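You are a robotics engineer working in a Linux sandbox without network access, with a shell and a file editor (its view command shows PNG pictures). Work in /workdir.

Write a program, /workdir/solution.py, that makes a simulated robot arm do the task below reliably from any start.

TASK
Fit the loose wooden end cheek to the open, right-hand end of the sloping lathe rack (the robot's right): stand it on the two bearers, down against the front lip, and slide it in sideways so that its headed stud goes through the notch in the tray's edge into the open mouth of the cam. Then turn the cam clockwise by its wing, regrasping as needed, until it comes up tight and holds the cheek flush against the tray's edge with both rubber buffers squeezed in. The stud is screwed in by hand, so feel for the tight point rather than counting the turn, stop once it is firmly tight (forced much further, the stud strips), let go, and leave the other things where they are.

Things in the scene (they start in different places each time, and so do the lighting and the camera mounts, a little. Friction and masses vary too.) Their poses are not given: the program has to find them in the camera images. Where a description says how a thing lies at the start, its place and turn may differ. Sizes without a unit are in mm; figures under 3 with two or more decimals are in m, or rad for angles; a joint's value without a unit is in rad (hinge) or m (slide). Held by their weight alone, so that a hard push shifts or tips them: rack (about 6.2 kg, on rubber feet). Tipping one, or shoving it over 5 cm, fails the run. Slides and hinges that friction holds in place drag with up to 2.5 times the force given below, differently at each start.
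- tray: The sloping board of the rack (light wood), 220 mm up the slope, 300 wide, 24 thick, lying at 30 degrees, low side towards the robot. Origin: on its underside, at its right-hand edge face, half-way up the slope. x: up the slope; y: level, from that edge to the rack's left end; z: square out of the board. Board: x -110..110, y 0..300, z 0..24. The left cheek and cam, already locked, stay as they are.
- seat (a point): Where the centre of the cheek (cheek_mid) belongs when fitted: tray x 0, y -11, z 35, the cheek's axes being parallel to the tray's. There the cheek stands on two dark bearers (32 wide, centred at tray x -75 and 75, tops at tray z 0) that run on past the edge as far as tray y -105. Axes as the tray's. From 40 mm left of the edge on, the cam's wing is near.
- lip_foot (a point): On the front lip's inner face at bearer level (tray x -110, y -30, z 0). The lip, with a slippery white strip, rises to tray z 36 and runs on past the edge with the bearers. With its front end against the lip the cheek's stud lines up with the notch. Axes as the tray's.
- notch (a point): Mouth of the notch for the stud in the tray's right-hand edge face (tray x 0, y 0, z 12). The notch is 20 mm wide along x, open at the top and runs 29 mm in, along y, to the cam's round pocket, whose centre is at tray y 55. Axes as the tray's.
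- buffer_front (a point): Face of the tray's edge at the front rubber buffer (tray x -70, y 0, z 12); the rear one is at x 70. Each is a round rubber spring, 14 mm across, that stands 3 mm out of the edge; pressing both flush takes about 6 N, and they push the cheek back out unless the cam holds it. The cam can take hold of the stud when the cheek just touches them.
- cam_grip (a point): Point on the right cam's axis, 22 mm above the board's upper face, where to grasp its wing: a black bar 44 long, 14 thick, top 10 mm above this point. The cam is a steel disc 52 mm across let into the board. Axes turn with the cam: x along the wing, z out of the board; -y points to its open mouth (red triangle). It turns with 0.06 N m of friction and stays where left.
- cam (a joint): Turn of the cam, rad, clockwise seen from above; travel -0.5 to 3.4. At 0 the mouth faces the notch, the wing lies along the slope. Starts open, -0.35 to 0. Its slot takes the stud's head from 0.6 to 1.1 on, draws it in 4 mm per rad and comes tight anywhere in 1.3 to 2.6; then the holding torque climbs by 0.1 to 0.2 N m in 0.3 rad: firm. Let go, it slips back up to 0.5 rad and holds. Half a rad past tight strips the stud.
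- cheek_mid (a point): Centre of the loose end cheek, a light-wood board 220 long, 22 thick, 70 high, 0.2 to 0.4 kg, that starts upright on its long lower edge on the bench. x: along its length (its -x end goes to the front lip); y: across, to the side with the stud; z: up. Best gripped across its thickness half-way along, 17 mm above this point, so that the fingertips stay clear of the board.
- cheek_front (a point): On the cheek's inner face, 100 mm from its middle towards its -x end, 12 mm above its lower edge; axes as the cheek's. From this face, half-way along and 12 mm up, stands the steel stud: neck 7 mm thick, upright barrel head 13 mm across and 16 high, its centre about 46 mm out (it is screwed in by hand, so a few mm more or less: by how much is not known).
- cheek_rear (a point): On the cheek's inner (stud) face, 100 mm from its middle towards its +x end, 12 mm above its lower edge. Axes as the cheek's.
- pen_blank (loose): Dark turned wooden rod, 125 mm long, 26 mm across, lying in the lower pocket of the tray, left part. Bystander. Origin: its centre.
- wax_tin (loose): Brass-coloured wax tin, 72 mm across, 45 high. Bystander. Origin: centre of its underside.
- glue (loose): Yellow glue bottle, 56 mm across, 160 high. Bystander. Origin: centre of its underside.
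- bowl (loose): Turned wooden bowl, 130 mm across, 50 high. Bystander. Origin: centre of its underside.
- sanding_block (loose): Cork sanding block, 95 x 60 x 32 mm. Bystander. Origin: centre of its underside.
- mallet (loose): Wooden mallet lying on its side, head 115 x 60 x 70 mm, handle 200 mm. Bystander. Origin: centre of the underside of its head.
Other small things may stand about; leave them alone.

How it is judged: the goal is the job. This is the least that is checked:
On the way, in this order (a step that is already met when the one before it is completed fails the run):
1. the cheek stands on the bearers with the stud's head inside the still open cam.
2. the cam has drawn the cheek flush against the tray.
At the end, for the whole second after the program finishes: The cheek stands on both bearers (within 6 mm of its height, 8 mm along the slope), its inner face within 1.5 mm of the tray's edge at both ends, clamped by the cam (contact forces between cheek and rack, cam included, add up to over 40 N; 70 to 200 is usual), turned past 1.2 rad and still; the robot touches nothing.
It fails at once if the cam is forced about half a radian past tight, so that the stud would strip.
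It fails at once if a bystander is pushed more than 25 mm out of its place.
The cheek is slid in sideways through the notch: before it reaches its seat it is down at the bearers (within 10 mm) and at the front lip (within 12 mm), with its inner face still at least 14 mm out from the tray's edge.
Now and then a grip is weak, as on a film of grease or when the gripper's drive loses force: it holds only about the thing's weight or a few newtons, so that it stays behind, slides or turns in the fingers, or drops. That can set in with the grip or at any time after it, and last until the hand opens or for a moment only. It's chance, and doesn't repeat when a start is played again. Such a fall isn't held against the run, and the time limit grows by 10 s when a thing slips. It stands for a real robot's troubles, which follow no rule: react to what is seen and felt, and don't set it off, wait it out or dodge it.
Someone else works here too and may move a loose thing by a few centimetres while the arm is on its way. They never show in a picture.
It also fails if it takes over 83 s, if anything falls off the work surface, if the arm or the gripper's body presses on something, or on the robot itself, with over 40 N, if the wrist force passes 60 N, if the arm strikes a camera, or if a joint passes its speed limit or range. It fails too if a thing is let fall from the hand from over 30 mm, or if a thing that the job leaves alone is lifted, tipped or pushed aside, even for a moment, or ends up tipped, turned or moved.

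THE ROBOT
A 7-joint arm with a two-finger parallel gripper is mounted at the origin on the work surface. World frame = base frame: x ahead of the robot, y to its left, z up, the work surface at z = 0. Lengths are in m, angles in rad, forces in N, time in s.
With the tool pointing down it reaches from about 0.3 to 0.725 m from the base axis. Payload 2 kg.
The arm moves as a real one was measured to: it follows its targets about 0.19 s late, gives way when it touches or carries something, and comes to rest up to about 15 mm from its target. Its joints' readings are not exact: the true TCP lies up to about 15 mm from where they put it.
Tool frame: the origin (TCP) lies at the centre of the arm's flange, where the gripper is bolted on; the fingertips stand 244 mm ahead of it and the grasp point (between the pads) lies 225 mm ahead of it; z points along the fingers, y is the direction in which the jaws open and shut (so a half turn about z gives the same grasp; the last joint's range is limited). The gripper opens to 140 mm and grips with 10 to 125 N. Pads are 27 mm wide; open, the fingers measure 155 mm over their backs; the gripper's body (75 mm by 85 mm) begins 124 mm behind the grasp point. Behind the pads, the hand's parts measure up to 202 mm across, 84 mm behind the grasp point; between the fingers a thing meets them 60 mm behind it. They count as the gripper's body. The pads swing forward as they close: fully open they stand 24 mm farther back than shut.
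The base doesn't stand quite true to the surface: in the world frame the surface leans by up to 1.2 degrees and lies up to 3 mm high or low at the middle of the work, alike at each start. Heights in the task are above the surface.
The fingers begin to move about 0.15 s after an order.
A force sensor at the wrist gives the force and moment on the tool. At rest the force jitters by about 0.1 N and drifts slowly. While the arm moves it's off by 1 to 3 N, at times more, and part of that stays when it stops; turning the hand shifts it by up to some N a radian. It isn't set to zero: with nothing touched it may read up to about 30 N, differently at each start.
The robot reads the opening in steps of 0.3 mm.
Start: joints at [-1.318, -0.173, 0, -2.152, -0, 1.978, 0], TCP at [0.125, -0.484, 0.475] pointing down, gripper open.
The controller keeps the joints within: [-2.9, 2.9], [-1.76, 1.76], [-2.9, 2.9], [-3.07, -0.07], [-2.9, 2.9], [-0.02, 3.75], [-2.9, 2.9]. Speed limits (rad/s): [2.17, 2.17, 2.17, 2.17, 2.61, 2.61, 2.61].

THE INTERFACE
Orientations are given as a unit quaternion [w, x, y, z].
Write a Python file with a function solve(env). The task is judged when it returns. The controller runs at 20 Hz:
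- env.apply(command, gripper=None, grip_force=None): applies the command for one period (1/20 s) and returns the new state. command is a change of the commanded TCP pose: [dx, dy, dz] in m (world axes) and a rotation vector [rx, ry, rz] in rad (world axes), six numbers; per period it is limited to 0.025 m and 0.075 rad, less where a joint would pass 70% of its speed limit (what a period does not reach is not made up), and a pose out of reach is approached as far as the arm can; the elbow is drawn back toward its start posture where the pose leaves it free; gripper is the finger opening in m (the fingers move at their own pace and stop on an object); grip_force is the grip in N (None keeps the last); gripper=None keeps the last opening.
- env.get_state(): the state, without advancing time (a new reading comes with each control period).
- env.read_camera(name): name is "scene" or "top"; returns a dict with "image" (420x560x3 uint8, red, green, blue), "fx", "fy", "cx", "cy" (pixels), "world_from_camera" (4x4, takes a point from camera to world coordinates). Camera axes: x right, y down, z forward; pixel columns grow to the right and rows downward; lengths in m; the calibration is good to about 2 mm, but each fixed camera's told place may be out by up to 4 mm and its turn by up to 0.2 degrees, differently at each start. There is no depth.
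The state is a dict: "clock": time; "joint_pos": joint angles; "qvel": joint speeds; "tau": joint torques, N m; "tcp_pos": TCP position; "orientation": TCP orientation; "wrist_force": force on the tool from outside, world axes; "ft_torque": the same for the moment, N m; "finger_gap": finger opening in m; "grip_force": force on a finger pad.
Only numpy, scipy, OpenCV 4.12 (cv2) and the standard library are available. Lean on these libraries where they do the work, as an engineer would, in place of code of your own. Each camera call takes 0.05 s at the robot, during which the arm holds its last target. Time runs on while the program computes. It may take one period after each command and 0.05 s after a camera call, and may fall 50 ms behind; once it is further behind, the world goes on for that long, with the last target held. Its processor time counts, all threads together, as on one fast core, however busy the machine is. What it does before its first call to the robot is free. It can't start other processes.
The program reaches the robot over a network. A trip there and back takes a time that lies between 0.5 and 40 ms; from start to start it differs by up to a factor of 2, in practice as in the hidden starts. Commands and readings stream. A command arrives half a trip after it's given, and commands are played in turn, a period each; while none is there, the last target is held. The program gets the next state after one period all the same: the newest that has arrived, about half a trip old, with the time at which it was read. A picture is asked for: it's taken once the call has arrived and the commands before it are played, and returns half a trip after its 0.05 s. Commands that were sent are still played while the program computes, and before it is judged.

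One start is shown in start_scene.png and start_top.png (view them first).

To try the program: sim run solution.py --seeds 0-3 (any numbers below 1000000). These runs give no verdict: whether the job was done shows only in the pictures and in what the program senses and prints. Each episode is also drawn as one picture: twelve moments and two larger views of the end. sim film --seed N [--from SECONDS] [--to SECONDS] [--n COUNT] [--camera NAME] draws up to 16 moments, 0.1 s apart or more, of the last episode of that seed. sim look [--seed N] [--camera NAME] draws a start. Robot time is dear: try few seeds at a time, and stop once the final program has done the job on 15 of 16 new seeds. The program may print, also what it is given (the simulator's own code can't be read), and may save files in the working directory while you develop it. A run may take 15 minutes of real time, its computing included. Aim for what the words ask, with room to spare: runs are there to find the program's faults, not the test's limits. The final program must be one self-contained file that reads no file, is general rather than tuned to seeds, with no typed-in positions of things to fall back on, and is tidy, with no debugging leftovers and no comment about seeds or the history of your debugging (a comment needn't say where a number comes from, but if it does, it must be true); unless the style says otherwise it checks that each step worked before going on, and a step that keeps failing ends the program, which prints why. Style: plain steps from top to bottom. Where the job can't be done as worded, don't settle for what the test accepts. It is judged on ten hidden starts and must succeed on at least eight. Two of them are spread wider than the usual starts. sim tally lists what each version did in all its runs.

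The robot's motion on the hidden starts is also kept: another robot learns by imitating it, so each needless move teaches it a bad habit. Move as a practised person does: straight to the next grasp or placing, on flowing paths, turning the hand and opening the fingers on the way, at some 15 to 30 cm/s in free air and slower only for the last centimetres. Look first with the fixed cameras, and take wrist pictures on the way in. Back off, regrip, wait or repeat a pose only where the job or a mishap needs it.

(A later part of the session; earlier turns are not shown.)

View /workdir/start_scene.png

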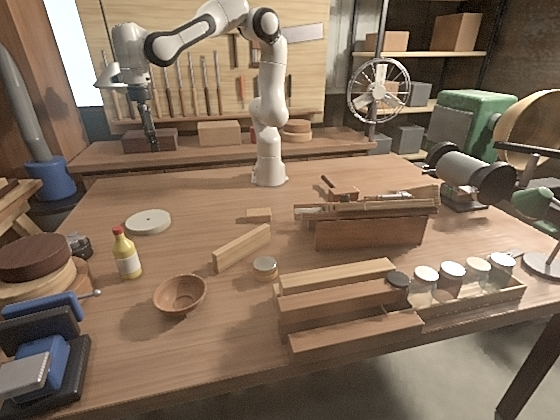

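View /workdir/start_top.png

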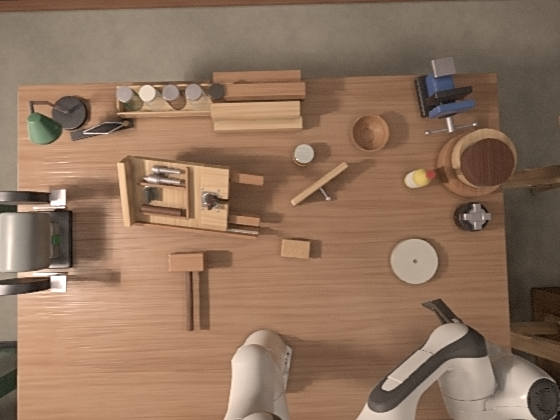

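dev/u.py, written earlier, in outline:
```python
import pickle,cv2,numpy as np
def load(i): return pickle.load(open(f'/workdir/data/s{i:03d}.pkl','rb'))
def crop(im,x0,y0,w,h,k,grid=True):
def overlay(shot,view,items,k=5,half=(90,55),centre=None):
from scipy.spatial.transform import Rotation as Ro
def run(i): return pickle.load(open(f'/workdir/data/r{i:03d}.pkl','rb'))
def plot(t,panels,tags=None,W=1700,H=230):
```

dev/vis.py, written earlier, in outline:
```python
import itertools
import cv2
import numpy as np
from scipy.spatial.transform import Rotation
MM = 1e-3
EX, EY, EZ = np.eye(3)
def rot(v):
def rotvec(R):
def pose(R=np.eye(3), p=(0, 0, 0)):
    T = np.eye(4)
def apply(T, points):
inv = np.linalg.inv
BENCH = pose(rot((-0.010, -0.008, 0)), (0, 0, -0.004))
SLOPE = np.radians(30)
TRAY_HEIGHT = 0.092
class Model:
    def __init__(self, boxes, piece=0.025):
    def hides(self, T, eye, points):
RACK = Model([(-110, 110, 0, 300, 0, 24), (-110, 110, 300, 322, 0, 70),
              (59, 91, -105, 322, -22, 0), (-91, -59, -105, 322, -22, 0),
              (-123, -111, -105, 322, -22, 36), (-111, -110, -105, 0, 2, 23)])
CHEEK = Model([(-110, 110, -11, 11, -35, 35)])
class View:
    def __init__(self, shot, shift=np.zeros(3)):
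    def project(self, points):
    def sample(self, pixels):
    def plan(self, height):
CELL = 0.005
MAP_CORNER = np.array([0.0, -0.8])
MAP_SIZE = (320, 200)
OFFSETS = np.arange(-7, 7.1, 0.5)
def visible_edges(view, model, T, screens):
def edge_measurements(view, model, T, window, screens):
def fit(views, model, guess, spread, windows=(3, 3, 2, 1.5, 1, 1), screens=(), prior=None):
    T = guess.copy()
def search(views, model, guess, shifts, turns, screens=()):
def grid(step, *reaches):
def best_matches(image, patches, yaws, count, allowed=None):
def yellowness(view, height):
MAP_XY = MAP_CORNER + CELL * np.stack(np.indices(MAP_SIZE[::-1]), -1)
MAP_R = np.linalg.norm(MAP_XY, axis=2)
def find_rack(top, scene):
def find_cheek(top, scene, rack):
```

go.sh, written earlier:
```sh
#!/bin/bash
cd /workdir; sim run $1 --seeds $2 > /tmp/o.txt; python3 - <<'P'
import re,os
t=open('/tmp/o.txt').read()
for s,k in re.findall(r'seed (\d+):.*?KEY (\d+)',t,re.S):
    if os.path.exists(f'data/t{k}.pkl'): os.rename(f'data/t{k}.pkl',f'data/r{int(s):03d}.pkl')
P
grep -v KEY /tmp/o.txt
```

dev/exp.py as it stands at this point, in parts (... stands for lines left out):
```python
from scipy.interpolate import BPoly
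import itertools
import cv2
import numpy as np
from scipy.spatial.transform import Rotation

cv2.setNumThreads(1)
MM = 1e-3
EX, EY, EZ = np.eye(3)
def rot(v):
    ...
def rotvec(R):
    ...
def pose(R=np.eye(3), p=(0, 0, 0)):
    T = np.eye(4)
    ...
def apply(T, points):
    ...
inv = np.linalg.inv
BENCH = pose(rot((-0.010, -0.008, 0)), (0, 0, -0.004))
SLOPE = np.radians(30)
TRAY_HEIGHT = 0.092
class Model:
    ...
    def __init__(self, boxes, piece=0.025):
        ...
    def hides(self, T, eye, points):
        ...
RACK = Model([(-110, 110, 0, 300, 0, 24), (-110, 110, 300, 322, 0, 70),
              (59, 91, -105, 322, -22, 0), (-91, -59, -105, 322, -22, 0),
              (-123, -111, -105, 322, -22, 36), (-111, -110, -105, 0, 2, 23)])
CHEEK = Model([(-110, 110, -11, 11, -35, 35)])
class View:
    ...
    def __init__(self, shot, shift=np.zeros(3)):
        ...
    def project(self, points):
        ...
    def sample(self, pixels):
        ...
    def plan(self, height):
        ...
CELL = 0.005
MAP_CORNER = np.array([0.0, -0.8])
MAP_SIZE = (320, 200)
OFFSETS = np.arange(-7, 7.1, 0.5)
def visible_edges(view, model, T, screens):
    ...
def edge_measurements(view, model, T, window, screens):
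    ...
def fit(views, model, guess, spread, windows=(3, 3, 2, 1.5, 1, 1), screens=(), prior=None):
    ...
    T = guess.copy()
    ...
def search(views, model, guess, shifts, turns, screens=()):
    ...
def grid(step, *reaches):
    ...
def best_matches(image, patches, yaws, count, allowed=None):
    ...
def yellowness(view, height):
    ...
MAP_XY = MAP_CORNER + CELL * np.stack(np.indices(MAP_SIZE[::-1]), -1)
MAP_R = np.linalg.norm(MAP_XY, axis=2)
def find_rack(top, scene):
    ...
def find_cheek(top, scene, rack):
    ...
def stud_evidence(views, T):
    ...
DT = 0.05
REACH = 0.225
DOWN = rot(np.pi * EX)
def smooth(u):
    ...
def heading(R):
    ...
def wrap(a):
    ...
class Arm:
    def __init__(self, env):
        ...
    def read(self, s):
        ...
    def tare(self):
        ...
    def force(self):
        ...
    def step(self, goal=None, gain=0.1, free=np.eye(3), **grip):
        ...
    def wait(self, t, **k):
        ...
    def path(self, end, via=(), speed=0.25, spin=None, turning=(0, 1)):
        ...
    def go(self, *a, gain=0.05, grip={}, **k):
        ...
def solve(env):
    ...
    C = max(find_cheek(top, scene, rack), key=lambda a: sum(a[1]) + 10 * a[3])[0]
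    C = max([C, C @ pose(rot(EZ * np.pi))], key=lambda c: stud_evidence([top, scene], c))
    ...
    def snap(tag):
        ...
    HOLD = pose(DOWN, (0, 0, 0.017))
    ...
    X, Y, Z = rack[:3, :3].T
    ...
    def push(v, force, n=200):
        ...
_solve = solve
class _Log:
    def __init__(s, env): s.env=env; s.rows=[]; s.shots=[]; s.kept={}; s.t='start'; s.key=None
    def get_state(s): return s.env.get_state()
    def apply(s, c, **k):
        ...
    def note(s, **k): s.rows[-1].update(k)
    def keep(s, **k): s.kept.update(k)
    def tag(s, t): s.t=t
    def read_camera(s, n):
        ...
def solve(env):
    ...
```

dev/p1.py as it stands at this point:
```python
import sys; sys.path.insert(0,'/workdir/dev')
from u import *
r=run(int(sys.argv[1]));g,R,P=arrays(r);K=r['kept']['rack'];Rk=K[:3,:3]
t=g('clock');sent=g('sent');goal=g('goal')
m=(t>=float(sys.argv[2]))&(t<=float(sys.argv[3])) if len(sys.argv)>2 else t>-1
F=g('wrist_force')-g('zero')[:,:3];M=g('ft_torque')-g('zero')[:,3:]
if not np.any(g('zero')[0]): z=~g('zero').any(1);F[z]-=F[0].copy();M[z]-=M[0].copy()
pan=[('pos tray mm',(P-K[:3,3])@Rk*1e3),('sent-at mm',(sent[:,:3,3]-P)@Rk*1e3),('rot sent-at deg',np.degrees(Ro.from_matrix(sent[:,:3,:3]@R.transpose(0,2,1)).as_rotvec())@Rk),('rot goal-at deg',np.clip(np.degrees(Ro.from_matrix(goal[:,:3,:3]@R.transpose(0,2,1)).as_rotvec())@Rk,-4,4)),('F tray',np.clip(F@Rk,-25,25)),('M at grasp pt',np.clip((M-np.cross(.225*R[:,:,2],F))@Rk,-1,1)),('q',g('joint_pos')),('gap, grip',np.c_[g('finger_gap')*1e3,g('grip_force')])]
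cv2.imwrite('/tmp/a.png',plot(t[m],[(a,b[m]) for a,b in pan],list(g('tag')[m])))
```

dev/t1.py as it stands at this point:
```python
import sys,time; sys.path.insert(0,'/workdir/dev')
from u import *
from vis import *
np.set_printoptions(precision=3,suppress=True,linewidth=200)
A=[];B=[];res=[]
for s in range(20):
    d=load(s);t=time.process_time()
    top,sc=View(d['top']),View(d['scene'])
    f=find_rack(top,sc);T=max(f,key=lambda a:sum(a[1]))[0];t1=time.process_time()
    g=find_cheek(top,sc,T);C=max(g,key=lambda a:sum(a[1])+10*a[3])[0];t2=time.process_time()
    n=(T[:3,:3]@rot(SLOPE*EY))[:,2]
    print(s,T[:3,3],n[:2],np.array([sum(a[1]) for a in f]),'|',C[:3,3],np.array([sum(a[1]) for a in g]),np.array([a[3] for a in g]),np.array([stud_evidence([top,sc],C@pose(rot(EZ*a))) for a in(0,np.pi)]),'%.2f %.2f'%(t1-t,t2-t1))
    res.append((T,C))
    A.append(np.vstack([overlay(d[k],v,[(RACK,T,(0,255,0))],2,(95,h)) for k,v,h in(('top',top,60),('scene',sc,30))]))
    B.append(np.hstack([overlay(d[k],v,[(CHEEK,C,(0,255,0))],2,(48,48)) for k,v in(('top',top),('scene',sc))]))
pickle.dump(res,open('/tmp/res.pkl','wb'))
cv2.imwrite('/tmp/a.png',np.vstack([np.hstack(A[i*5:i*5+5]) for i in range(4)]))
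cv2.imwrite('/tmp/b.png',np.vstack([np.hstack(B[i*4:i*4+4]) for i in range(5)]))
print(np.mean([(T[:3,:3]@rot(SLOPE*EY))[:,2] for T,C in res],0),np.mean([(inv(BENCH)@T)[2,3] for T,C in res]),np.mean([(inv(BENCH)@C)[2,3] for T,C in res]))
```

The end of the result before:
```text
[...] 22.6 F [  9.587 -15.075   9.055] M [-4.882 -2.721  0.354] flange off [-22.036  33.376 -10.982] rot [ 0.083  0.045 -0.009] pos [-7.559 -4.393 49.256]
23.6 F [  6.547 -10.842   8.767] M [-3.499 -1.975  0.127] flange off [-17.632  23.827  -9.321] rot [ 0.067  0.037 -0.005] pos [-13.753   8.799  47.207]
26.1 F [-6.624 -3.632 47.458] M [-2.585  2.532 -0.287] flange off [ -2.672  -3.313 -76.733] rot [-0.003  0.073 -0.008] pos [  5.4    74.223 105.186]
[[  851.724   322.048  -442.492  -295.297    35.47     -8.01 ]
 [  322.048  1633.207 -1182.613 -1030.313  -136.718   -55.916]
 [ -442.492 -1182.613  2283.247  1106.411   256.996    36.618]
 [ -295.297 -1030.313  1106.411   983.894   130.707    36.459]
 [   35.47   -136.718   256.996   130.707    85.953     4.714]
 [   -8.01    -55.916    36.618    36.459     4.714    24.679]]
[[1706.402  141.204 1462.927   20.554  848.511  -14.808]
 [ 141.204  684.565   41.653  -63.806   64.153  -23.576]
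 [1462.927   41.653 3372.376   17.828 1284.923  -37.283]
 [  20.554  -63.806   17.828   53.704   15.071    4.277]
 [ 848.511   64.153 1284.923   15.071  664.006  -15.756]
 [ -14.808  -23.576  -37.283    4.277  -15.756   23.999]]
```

```bash
cd /workdir; cat > dev/ctl.py <<'E'

DT = 0.05
REACH = 0.225
DOWN = rot(np.pi * EX)
def smooth(u):
    u = np.clip(u, 0, 1)
    return u * u * (3 - 2 * u)
def heading(R):
    return np.arctan2(R[1, 0], R[0, 0])
def wrap(a):
    return (a + np.pi) % (2 * np.pi) - np.pi
def difference(A, B):
    return np.r_[A[:3, 3] - B[:3, 3], rotvec(A[:3, :3] @ B[:3, :3].T)]
def moved(T, shift=(0, 0, 0), turn=(0, 0, 0)):
    return pose(rot(turn) @ T[:3, :3], T[:3, 3] + shift)

class Arm:
    def __init__(self, env):
        self.env = env
        self.loads = []
        self.read(env.get_state())
        self.sent = self.goal = self.previous = self.expected = self.at
        self.trim = np.zeros(6)
        self.push = np.zeros(3)
        self.zero = np.zeros(6)
        self.opening = 0.14
        self.grip = 60
    def read(self, s):
        self.state = s
        R = Rotation.from_quat(s["orientation"], scalar_first=True).as_matrix()
        self.at = pose(R, s["tcp_pos"] + REACH * R[:, 2])
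        self.loads = self.loads[-3:] + [np.r_[s["wrist_force"], s["ft_torque"]]]
    def tare(self):
        self.zero = np.mean(self.loads, 0)
    @property
    def force(self):
        return (np.mean(self.loads[-2:], 0) - self.zero)[:3]
    def step(self, goal=None, press=(), hold=1.0):
        lag = difference(self.previous, self.expected)
        self.expected = moved(self.expected, 0.27 * lag[:3], 0.24 * lag[3:])
        self.previous, self.goal = self.goal, self.goal if goal is None else goal
        error = hold * difference(self.expected, self.at)
        for axis, force in press:
            error[:3] -= axis * (axis @ error[:3])
            self.push += axis * np.clip(0.13 * (force + self.force @ axis), -0.8, 0.8)
        calm = 1 / (1 + (np.linalg.norm(lag[:3]) / 0.015) ** 2 + (np.linalg.norm(lag[3:]) / 0.08) ** 2)
        self.trim = np.clip(self.trim + 0.15 * calm * error, -np.repeat([0.04, 0.1], 3), np.repeat([0.04, 0.1], 3))
        along = self.at[:3, 2]
        axial = along * (along @ self.push)
        offset = self.trim + 0.7 * error + np.r_[(self.push - axial) / 320 + axial / 900, np.cross(along, self.push) / 200]
        want = moved(self.goal, offset[:3], offset[3:])
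        turn = rotvec(want[:3, :3] @ self.sent[:3, :3].T)
        turn *= min(1, 0.074 / (np.linalg.norm(turn) + 1e-9))
        R = rot(turn) @ self.sent[:3, :3]
        swing = REACH * (R[:, 2] - self.sent[:3, 2])
        move = want[:3, 3] - self.sent[:3, 3] - swing
        move *= min(1, 0.024 / (np.linalg.norm(move) + 1e-9))
        self.sent = pose(R, self.sent[:3, 3] + move + swing)
        self.read(self.env.apply(np.r_[move, turn], gripper=self.opening, grip_force=self.grip))
        self.env.note(goal=self.goal, sent=self.sent, trim=self.trim.copy(), zero=self.zero, expected=self.expected, push=self.push.copy())
    def rebase(self):
        """Takes the present pose as the goal, without changing the target."""
        self.trim += difference(self.goal, self.at)
        self.goal = self.previous = self.expected = self.at
    def wait(self, t, **k):
        for _ in range(round(t / DT)):
            self.step(**k)
    def path(self, end, via=(), speed=0.25, spin=0, turning=(0, 1)):
        start = self.goal
        points = np.array([start[:3, 3], *via, end[:3, 3]])
        curve = BPoly(points[:, None], [0, 1])(np.linspace(0, 1, 60))
        run = np.r_[0, np.cumsum(np.linalg.norm(np.diff(curve, axis=0), axis=1))]
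        spin = spin * np.ones(3)
        rest = rotvec(end[:3, :3] @ (rot(spin) @ start[:3, :3]).T)
        angle = np.linalg.norm(rest + spin)
        n = int(max(1.35 * run[-1] / speed, 1.5 * angle / 1.35 / (turning[1] - turning[0]), 0.4) / DT) + 1
        for k in range(1, n + 1):
            s = smooth((k / n - turning[0]) / (turning[1] - turning[0]))
            p = [np.interp(smooth(k / n) * run[-1], run, c) for c in curve.T]
            yield pose(rot(s * rest) @ rot(s * spin) @ start[:3, :3], p)
    def go(self, *a, **k):
        for T in self.path(*a, **k):
            self.step(T)
    def close(self, width, hold=0):
        while self.opening > width - 0.006:
            self.opening -= 0.006 if self.opening > width + 0.03 else 0.003
            self.step(hold=hold)
        self.opening = 0
        self.wait(0.35, hold=hold)

def shift_for(view, model, T):
    return T[:3, 3] - fit([view], model, T, (0.004, 0.004, 0.004, 1e-3, 1e-3, 1e-3), (2, 1.5, 1))[0][:3, 3]

def solve(env):
    arm = Arm(env)
    top, scene = View(env.read_camera("top")), View(env.read_camera("scene"))
    rack = max(find_rack(top, scene), key=lambda a: sum(a[1]))[0]
    C = max(find_cheek(top, scene, rack), key=lambda a: sum(a[1]) + 10 * a[3])[0]
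    C = max([C, C @ pose(rot(EZ * np.pi))], key=lambda c: stud_evidence([top, scene], c))
    near_rack = [shift_for(v, RACK, rack) for v in (top, scene)]
    near_cheek = shift_for(scene, CHEEK, C)
    env.keep(rack=rack, cheek=C, near_rack=near_rack, near_cheek=near_cheek)
    def snap(tag):
        env.tag(tag); return env.read_camera("top"), env.read_camera("scene")
    HOLD = pose(DOWN, (0, 0, 0.020))
    grasp = C @ HOLD
    az = lambda T: np.arctan2(T[1, 3], T[0, 3])
    q7 = wrap(az(grasp) - heading(grasp))
    spin = az(grasp) - q7 - heading(arm.goal)
    env.tag('approach')
    arm.opening = 0.085
    arm.go(C @ pose(p=(0, 0, 0.06)) @ HOLD, via=[grasp[:3, 3] + 0.2 * EZ], spin=spin * EZ, turning=(0, 0.9))
    arm.wait(0.3); v = View(snap('pre')[1], near_cheek)
    T = search([v], CHEEK, C, grid(0.004, 0.048, 0.048, 0), grid(0.04, 0, 0, 0.28))
    C2, found = fit([v], CHEEK, T, (0.02, 0.02, 0.0005, 0.002, 0.002, 0.1), (2, 1.5, 1, 1))
    print('relook', difference(C2, C).round(4), found); C = C2; grasp = C @ HOLD; env.keep(cheek2=C)
    arm.go(grasp, via=[grasp[:3, 3] + 0.05 * EZ], speed=0.12); arm.wait(0.3); snap('atgrasp')
    arm.tare()
    arm.close(0.022); snap('closed')
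    X, Y, Z = rack[:3, :3].T
    hover = rack @ pose(p=(0.016, -0.081, 0.035 + 0.045)) @ HOLD
    spin = heading(hover) - (az(grasp) - q7)
    arm.go(hover, via=[grasp[:3, 3] + 0.2 * EZ, hover[:3, 3] + 0.1 * Z], spin=spin * EZ, turning=(0.2, 0.95))
    arm.wait(0.4); views = [View(s, d) for s, d in zip(snap('hover'), near_rack)]
    guess = arm.at @ inv(HOLD)
    T = search(views, CHEEK, guess, grid(0.004, 0.016, 0.016, 0.016), grid(0.03, 0, 0.06, 0), [(RACK, rack)])
    T, found = fit(views, CHEEK, T, (0.01, 0.01, 0.01, 0.015, 0.05, 0.015), (2, 1.5, 1, 1), [(RACK, rack)], guess)
    print('in hand', (difference(T, guess).reshape(2, 3) @ rack[:3, :3]).round(4), found); env.keep(inhand=T)
    hold = inv(T) @ arm.at
    cheek = lambda: (inv(rack) @ arm.at @ inv(hold))[:3, 3] * 1e3
    arm.tare()
    free_trim = arm.trim.copy()
    for T in arm.path(rack @ pose(p=(0.012, -0.081, 0.035 + 0.003)) @ hold, speed=0.1):
        arm.step(T)
    for _ in range(40):
        arm.step(moved(arm.goal, -0.001 * Z))
        if arm.force @ Z > 2.5: break
    env.tag('down'); print('down', cheek())
    for _ in range(80):
        arm.step(press=[(-Z, 4), (-X, 7)])
        if arm.force @ X > 5.5: break
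    env.tag('lip'); print('lip', cheek())
    for k in range(80):
        arm.step(moved(arm.goal, min(0.003, 0.0005 * (k + 1)) * Y), press=[(-Z, 3), (-X, 4)])
        if (inv(rack) @ arm.goal @ inv(hold))[1, 3] > -0.018 or arm.force @ Y < -10: break
    env.tag('near')
    for _ in range(60):
        arm.step(press=[(-Z, 3), (-X, 3), (Y, 12)], hold=np.array([1, 1, 1, 1, 1, 1]))
        if arm.force @ Y < -10.5: break
    print('in', cheek()); snap('in')
    arm.wait(0.8, press=[(-Z, 0), (-X, 0), (Y, 1)])
    print('eased', cheek()); snap('eased')
    seat = arm.at
    arm.goal = arm.previous = arm.expected = seat
    arm.opening = 0.05; arm.push[:] = 0; arm.trim = free_trim * 0.5
    arm.wait(0.35); snap('released')
    spin = np.pi + 0.17
    print('q', arm.state['joint_pos'])
    hand_rot = rot(spin * Z) @ rack[:3, :3] @ DOWN
    wing = pose(hand_rot, seat[:3, 3] + 0.068 * Y + X * (X @ (rack[:3, 3] - seat[:3, 3])) + Z * (0.054 + Z @ (rack[:3, 3] - seat[:3, 3])))
    arm.opening = 0.045
    arm.go(moved(wing, 0.045 * Z), via=[seat[:3, 3] + 0.1 * Z, seat[:3, 3] + 0.08 * Z], speed=0.15, spin=spin * Z, turning=(0.2, 1))
    arm.wait(0.3); snap('overwing')
    arm.go(wing, speed=0.08); arm.wait(0.4); snap('atwing')
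    arm.tare(); arm.grip = 50
    arm.close(0.014); snap('wing')
    arm.rebase()
    free = [(X, 0), (Y, 0), (Z, 0)]
    m = []
    for k in range(150):
        arm.step(moved(arm.goal, turn=-0.025 * Z), press=free)
        m.append(-(arm.loads[-1] - arm.zero)[3:] @ arm.at[:3, 2])
        if k > 40 and m[-1] - m[-13] > 0.13 and m[-2] - m[-14] > 0.12 or arm.state['joint_pos'][6] > 2.7: break
    env.tag('stop'); arm.goal = arm.previous = arm.expected = arm.at; arm.trim[3:] -= Z * (Z @ arm.trim[3:])
    arm.wait(0.5, press=free); snap('turned')
    arm.opening = 0.045; arm.goal = arm.previous = arm.expected = arm.at
    arm.wait(0.6, hold=0); snap('letgo')
    arm.go(moved(arm.goal, 0.08 * Z)); arm.wait(0.3); snap('end')
E
(echo "from scipy.interpolate import BPoly"; cat dev/vis.py dev/ctl.py dev/wrap.py) > dev/exp.py; dev/go.sh dev/exp.py 2-3; python3 dev/p1.py 3
```

View /tmp/a.png

```text
seed 2: ran (38.44 s, 0.31 s of it while the program computed)
  peaks (forces smoothed over 0.04 s; joint_speed as a share of its limit): {'wrist_N': 38.81, 'joint_speed': 0.46}; upsets: ['cheek was moved 19 mm at 2.2 s']
  printed:
    relook [ 0.0169 -0.0088  0.     -0.0001 -0.0001 -0.0029] [0.8539419860987092]
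    in hand [[-0.0017  0.0026 -0.0141]
     [ 0.002  -0.0509 -0.0108]] [0.602390227408211, 0.7057505503725907]
    down [ 10.91214751 -83.60945459  53.81643697]
    lip [-113.03667619  -81.16031201   67.09115101]
    in [-195.0616809   121.12453947   92.40521151]
    eased [-200.16399574  135.547373     93.90027205]
    q [ 0.4177778  -0.16536797  0.3365568  -2.64514319 -0.42496767  2.71716229
      1.31203595]
seed 3: ran (36.83 s, 0.35 s of it while the program computed)
  peaks (forces smoothed over 0.04 s; joint_speed as a share of its limit): {'wrist_N': 22.0, 'joint_speed': 0.57}; upsets: ['cheek was moved 25 mm at 2.2 s']
  printed:
    relook [-0.0095  0.0206  0.     -0.      0.     -0.0017] [0.8390868787383807]
    in hand [[ 0.0006 -0.0126 -0.0203]
     [-0.0013 -0.0203 -0.0061]] [0.2057397816895537, 0.6013736338692389]
    down [ 12.11000816 -82.02090027   1.453491  ]
    lip [-53.00107026 -81.79754168 -17.56645145]
    in [-89.78746776 -15.73522659 -16.01180198]
    eased [-89.65038063 -16.59853689 -16.08073836]
    q [-0.01855263 -0.03034422  0.11974936 -2.67885337 -1.09847944  3.06178958
      1.15751724]
seed 2 drawn, picture: /workdir/pics/film_25_2.png
seed 3 drawn, picture: /workdir/pics/film_25_3.png
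2 run
```

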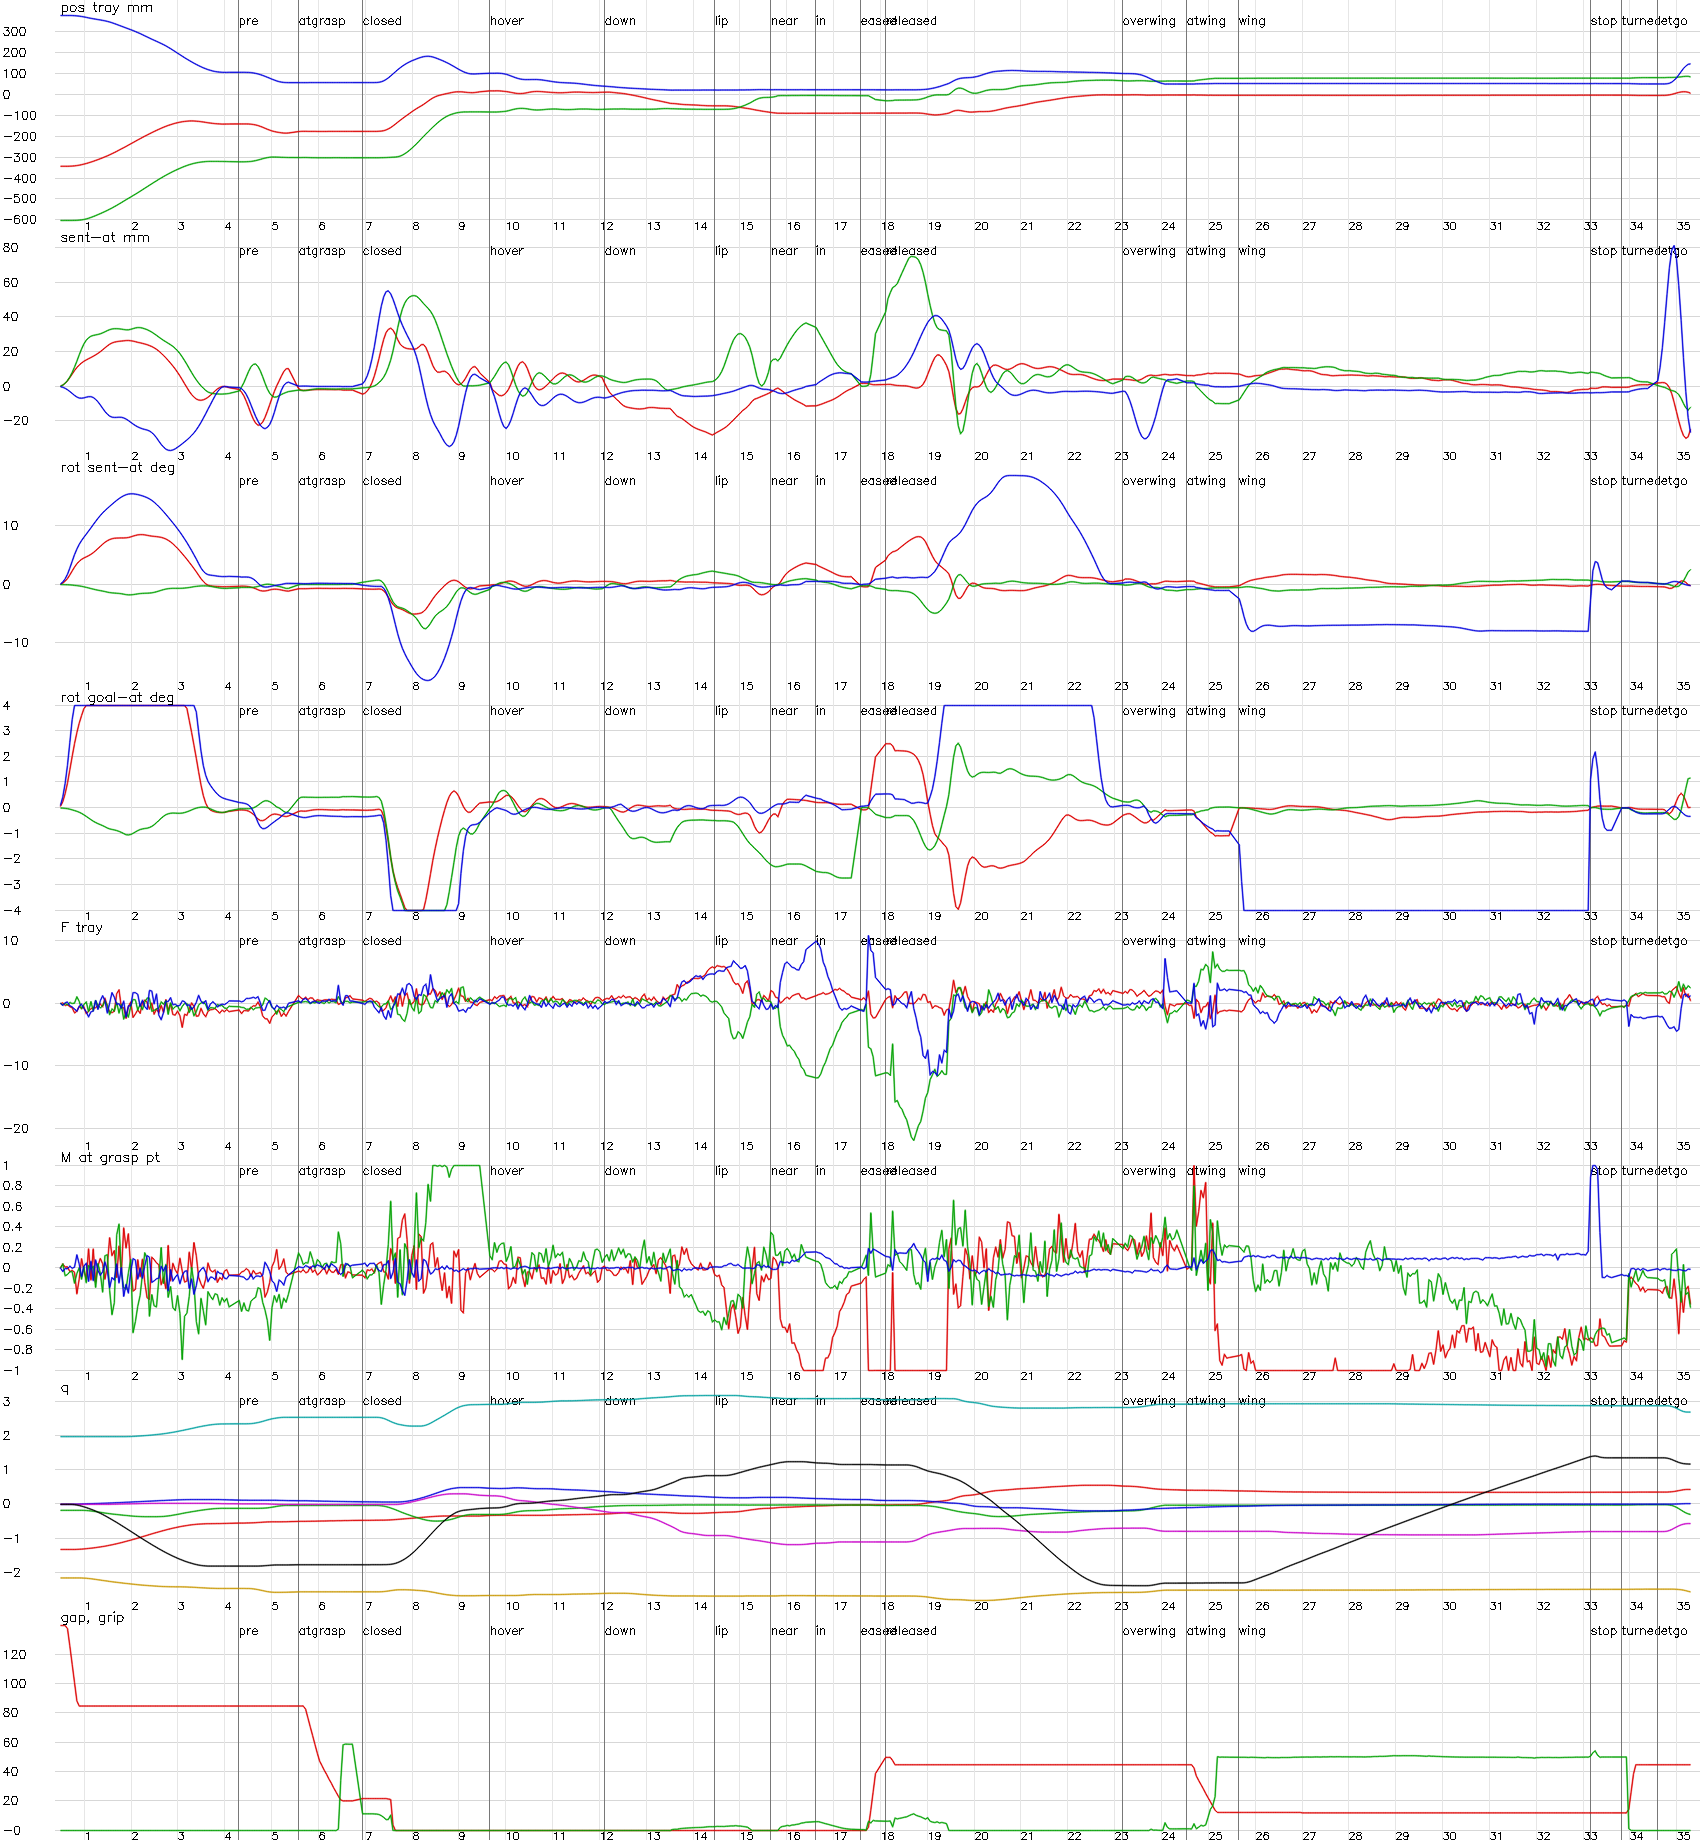

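```bash
cd /workdir; python3 dev/p1.py 2 4 20; cat > dev/p2.py <<'E'
import sys; sys.path.insert(0,'/workdir/dev')
from u import *
from vis import *
out=[]
for s in sys.argv[1].split(','):
  r=run(int(s))
  for tag,n,i,sh,st in r['shots']:
    R=Ro.from_quat(st['orientation'],scalar_first=True).as_matrix();G=pose(R,st['tcp_pos']+.225*R[:,2])
    if tag in sys.argv[2].split(','):
        gp=st['finger_gap']*500
        m=Model([(-13.5,13.5,gp,gp+7.5,-46,19),(-13.5,13.5,-gp-7.5,-gp,-46,19)])
        it=[(m,G,(0,255,255))]
        if tag=='hover' and 'inhand' in r['kept']: it.append((CHEEK,r['kept']['inhand'],(0,255,0)))
        a=overlay(sh,View(sh),it,4,(58,56),centre=G[:3,3]-.03*R[:,2]);cv2.putText(a,s+' '+tag,(5,15),0,.6,(255,255,0));out.append(a)
while len(out)%4: out.append(out[0]*0)
cv2.imwrite('/tmp/b.png',np.vstack([np.hstack(out[i:i+4]) for i in range(0,len(out),4)]))
E
python3 dev/p2.py 2,3 atgrasp,closed,hover,overwing
```

View /tmp/a.png

View /tmp/b.png

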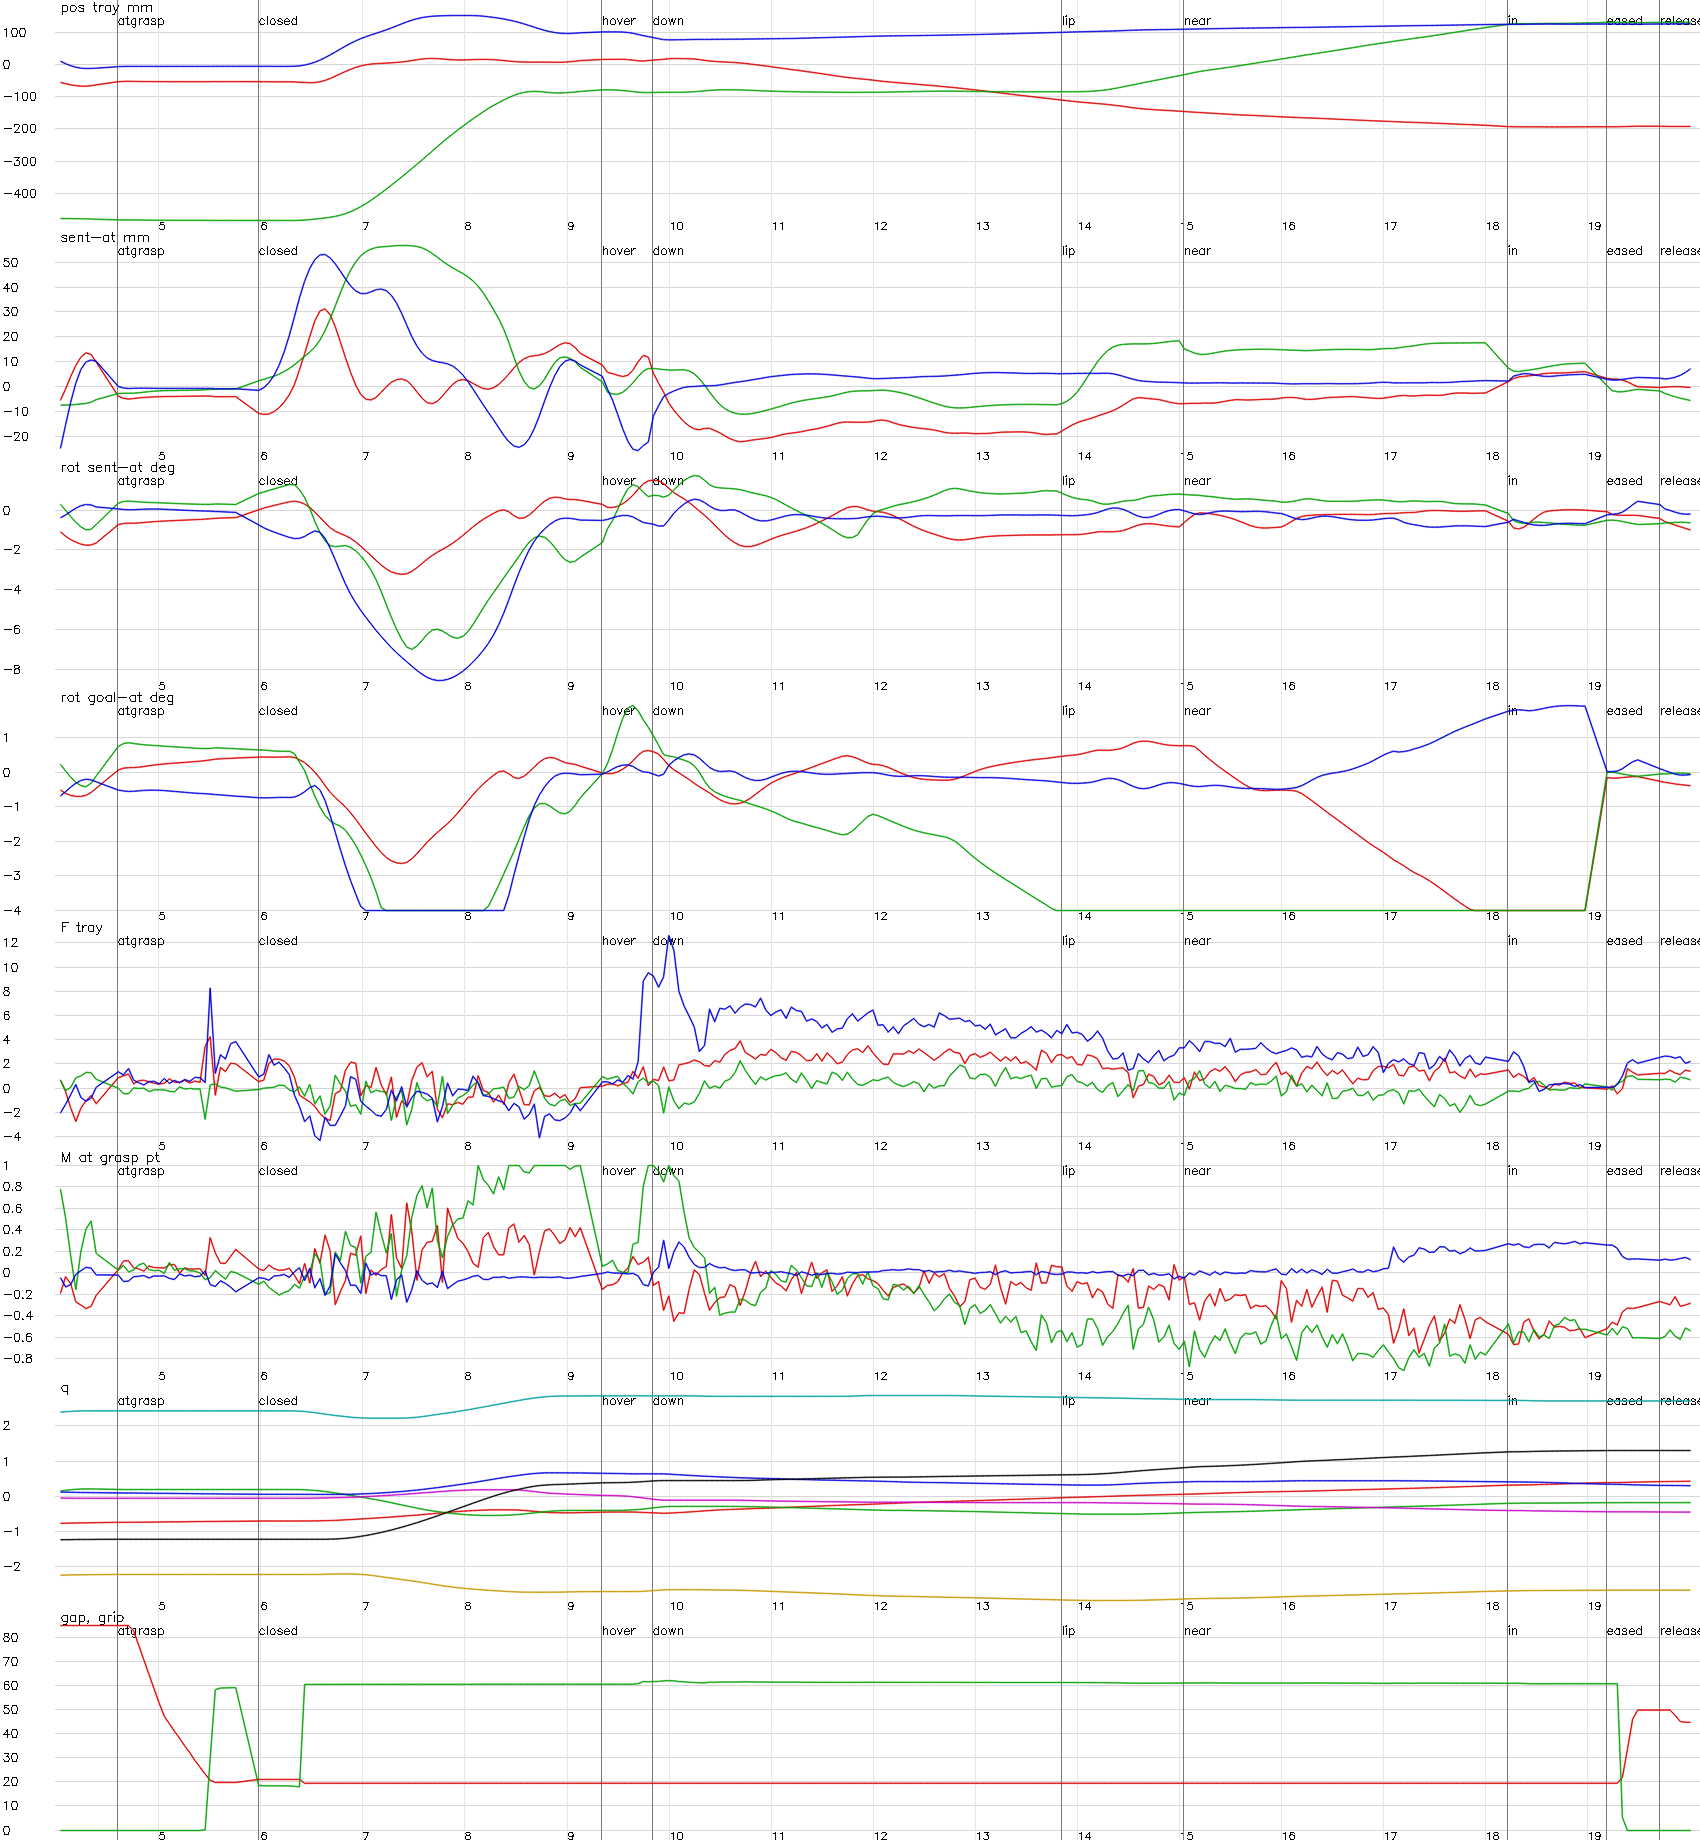

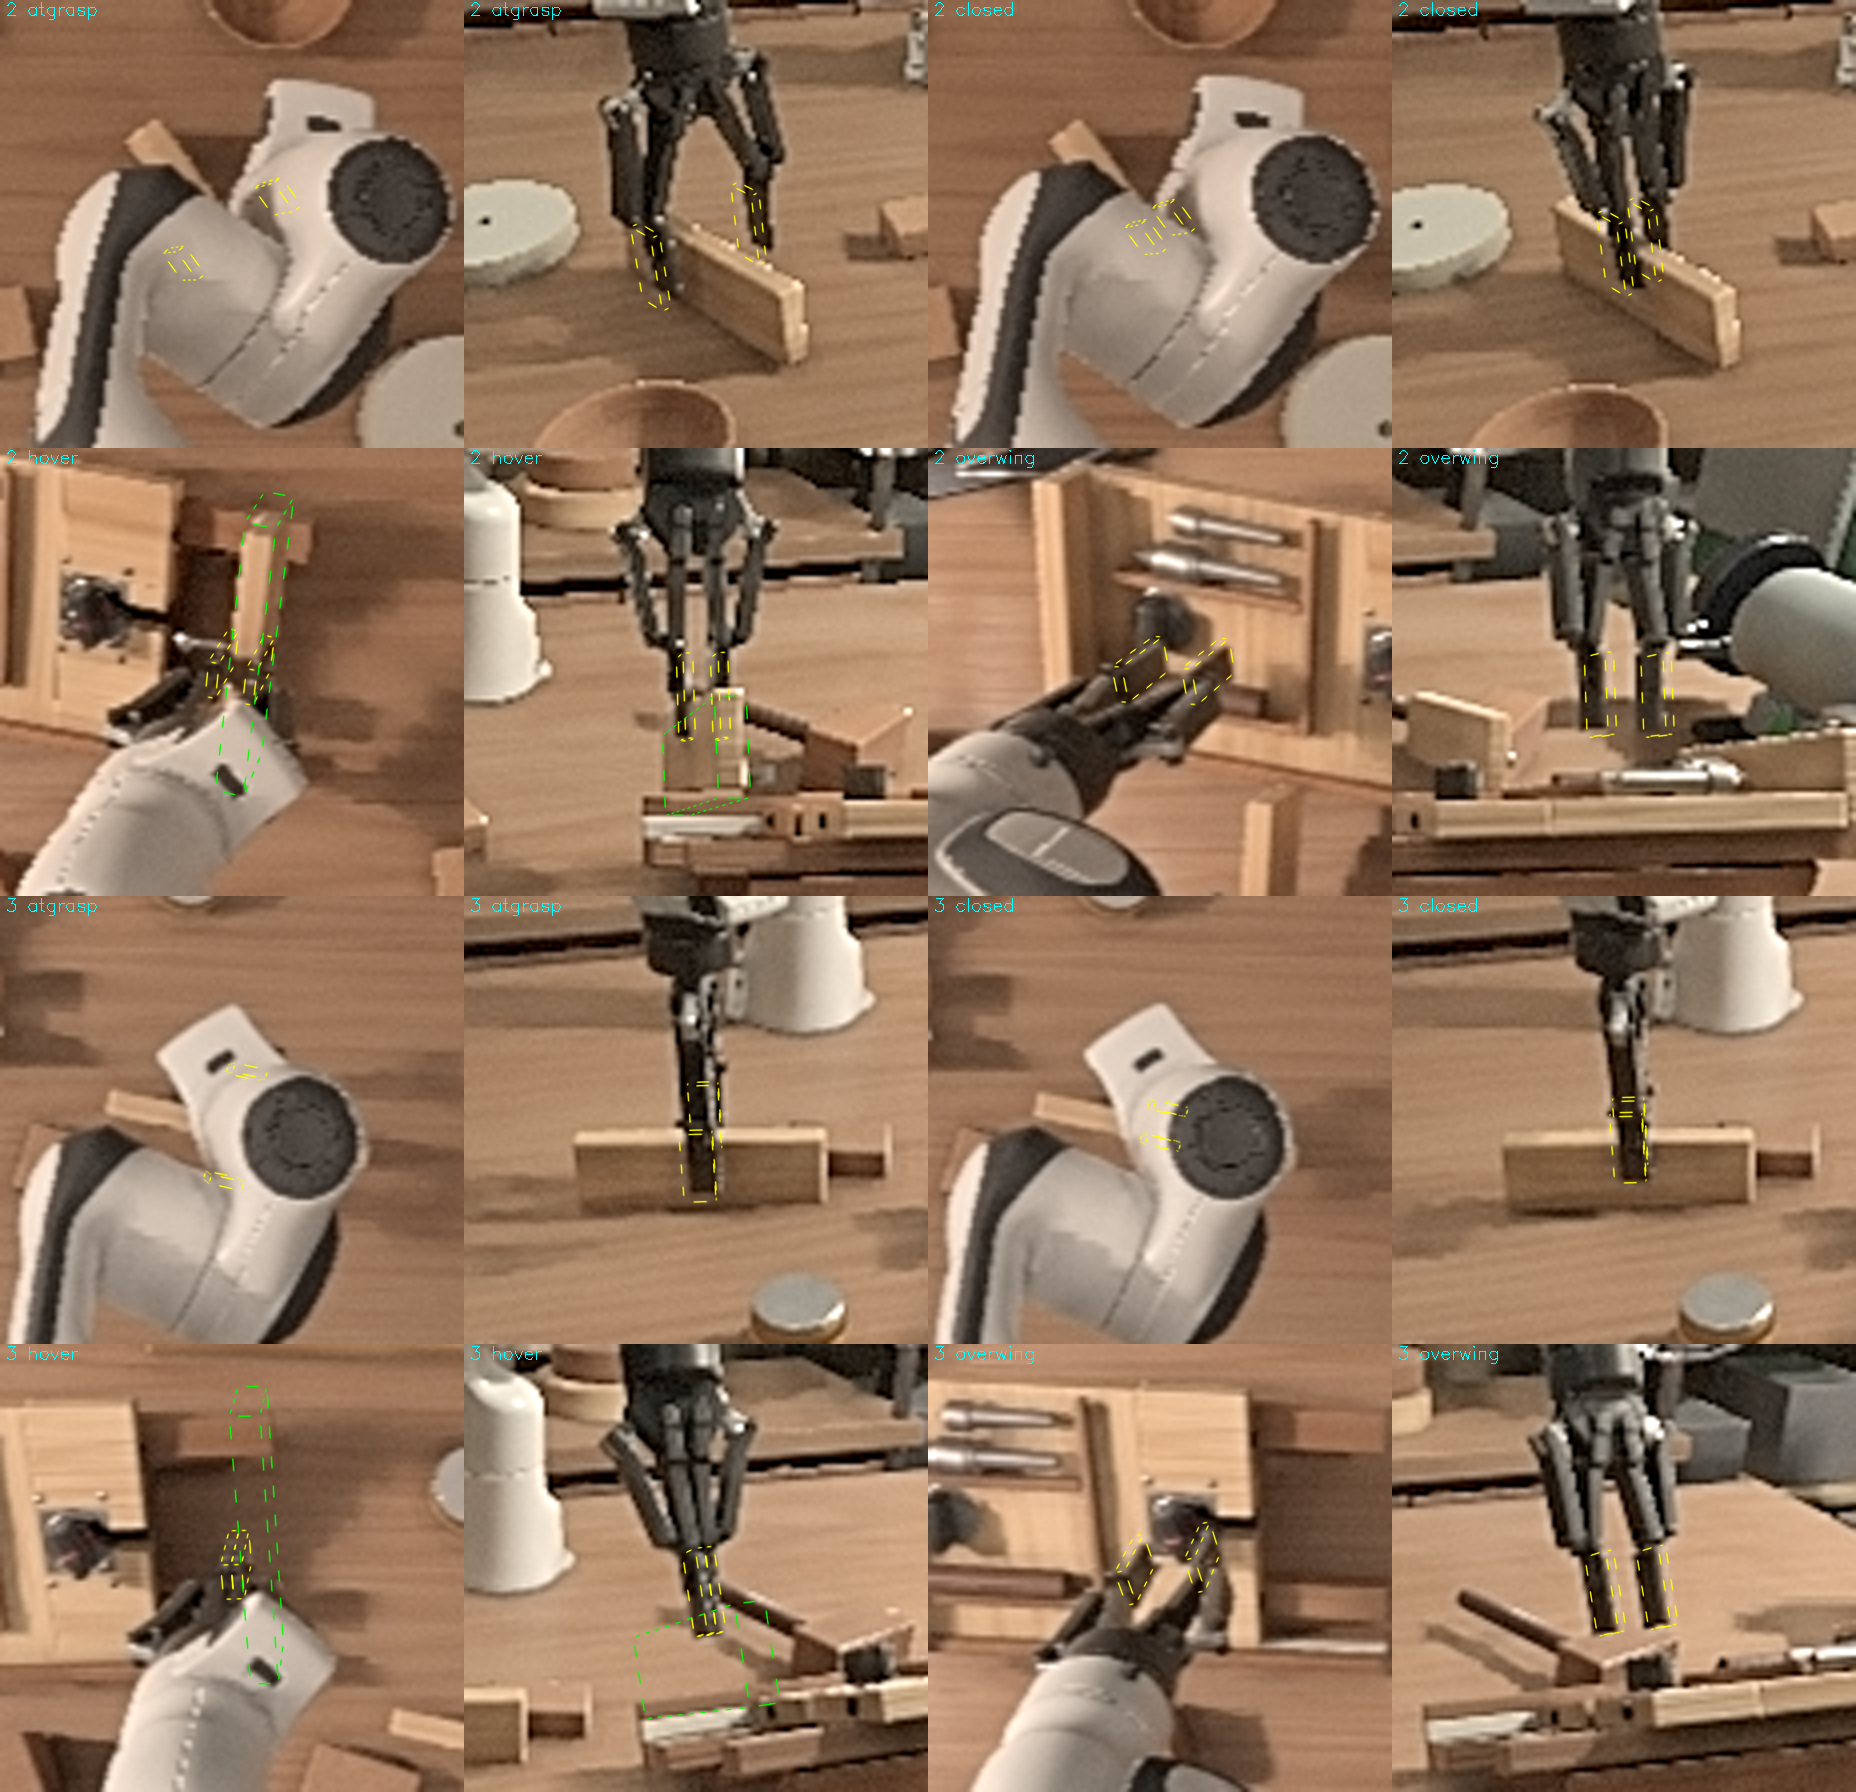

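```bash
cd /workdir; cat > dev/id3.py <<'E'
import sys; sys.path.insert(0,'/workdir/dev')
from u import *
from scipy.optimize import least_squares
np.set_printoptions(precision=3,suppress=True,linewidth=200)
for s in (2,3):
    r=run(s);g,R,P=arrays(r);t=g('clock');S=g('sent');m=t<9.2
    tt=np.arange(t[0],9.2,.01);idx=np.clip(np.searchsorted(t-.05,tt)-1,0,None)
    yaw=lambda R:np.unwrap(np.arctan2(R[:,1,0],R[:,0,0]))
    for name,u,y in [(k,S[:,i,3],P[:,i]) for i,k in enumerate('xyz')]+[('yaw',yaw(S)*.2,yaw(R)*.2),('pitch',S[:,0,2]*.2,R[:,0,2]*.2)]:
        def sim(p):
            d,a,b,f=p;x=y[0];v=0;o=[];U=np.interp(tt-d,t-.025,u)
            for w in U:
                for _ in range(2):
                    v=(v*b/.005+(w-x-f*np.tanh(v/.01)))/(b/.005+a);x+=v*.005
                o.append(x)
            return np.interp(t[m],tt,o)-y[m]
        f=least_squares(sim,[.03,.15,.005,.003],bounds=([0,.01,.0005,0],[.2,.5,.1,.02]),diff_step=1e-2);print(s,name,f.x,np.std(f.fun)*1e3)
E
python3 dev/id3.py
```

```text
2 x [0.    0.258 0.017 0.   ] 5.138701943390042
2 y [0.092 0.138 0.03  0.004] 3.104136955951846
2 z [0.157 0.124 0.01  0.001] 3.3051234199592736
2 yaw [0.137 0.109 0.001 0.005] 0.780776571137369
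2 pitch [0.    0.253 0.027 0.004] 1.5501361401747176
3 x [0.    0.243 0.001 0.   ] 3.3560428408353036
3 y [0.145 0.107 0.016 0.003] 2.266377929268625
3 z [0.124 0.148 0.018 0.001] 1.4971382276869418
3 yaw [0.007 0.24  0.023 0.005] 0.9107698876597369
3 pitch [0.    0.186 0.028 0.005] 1.6816002604814342
```

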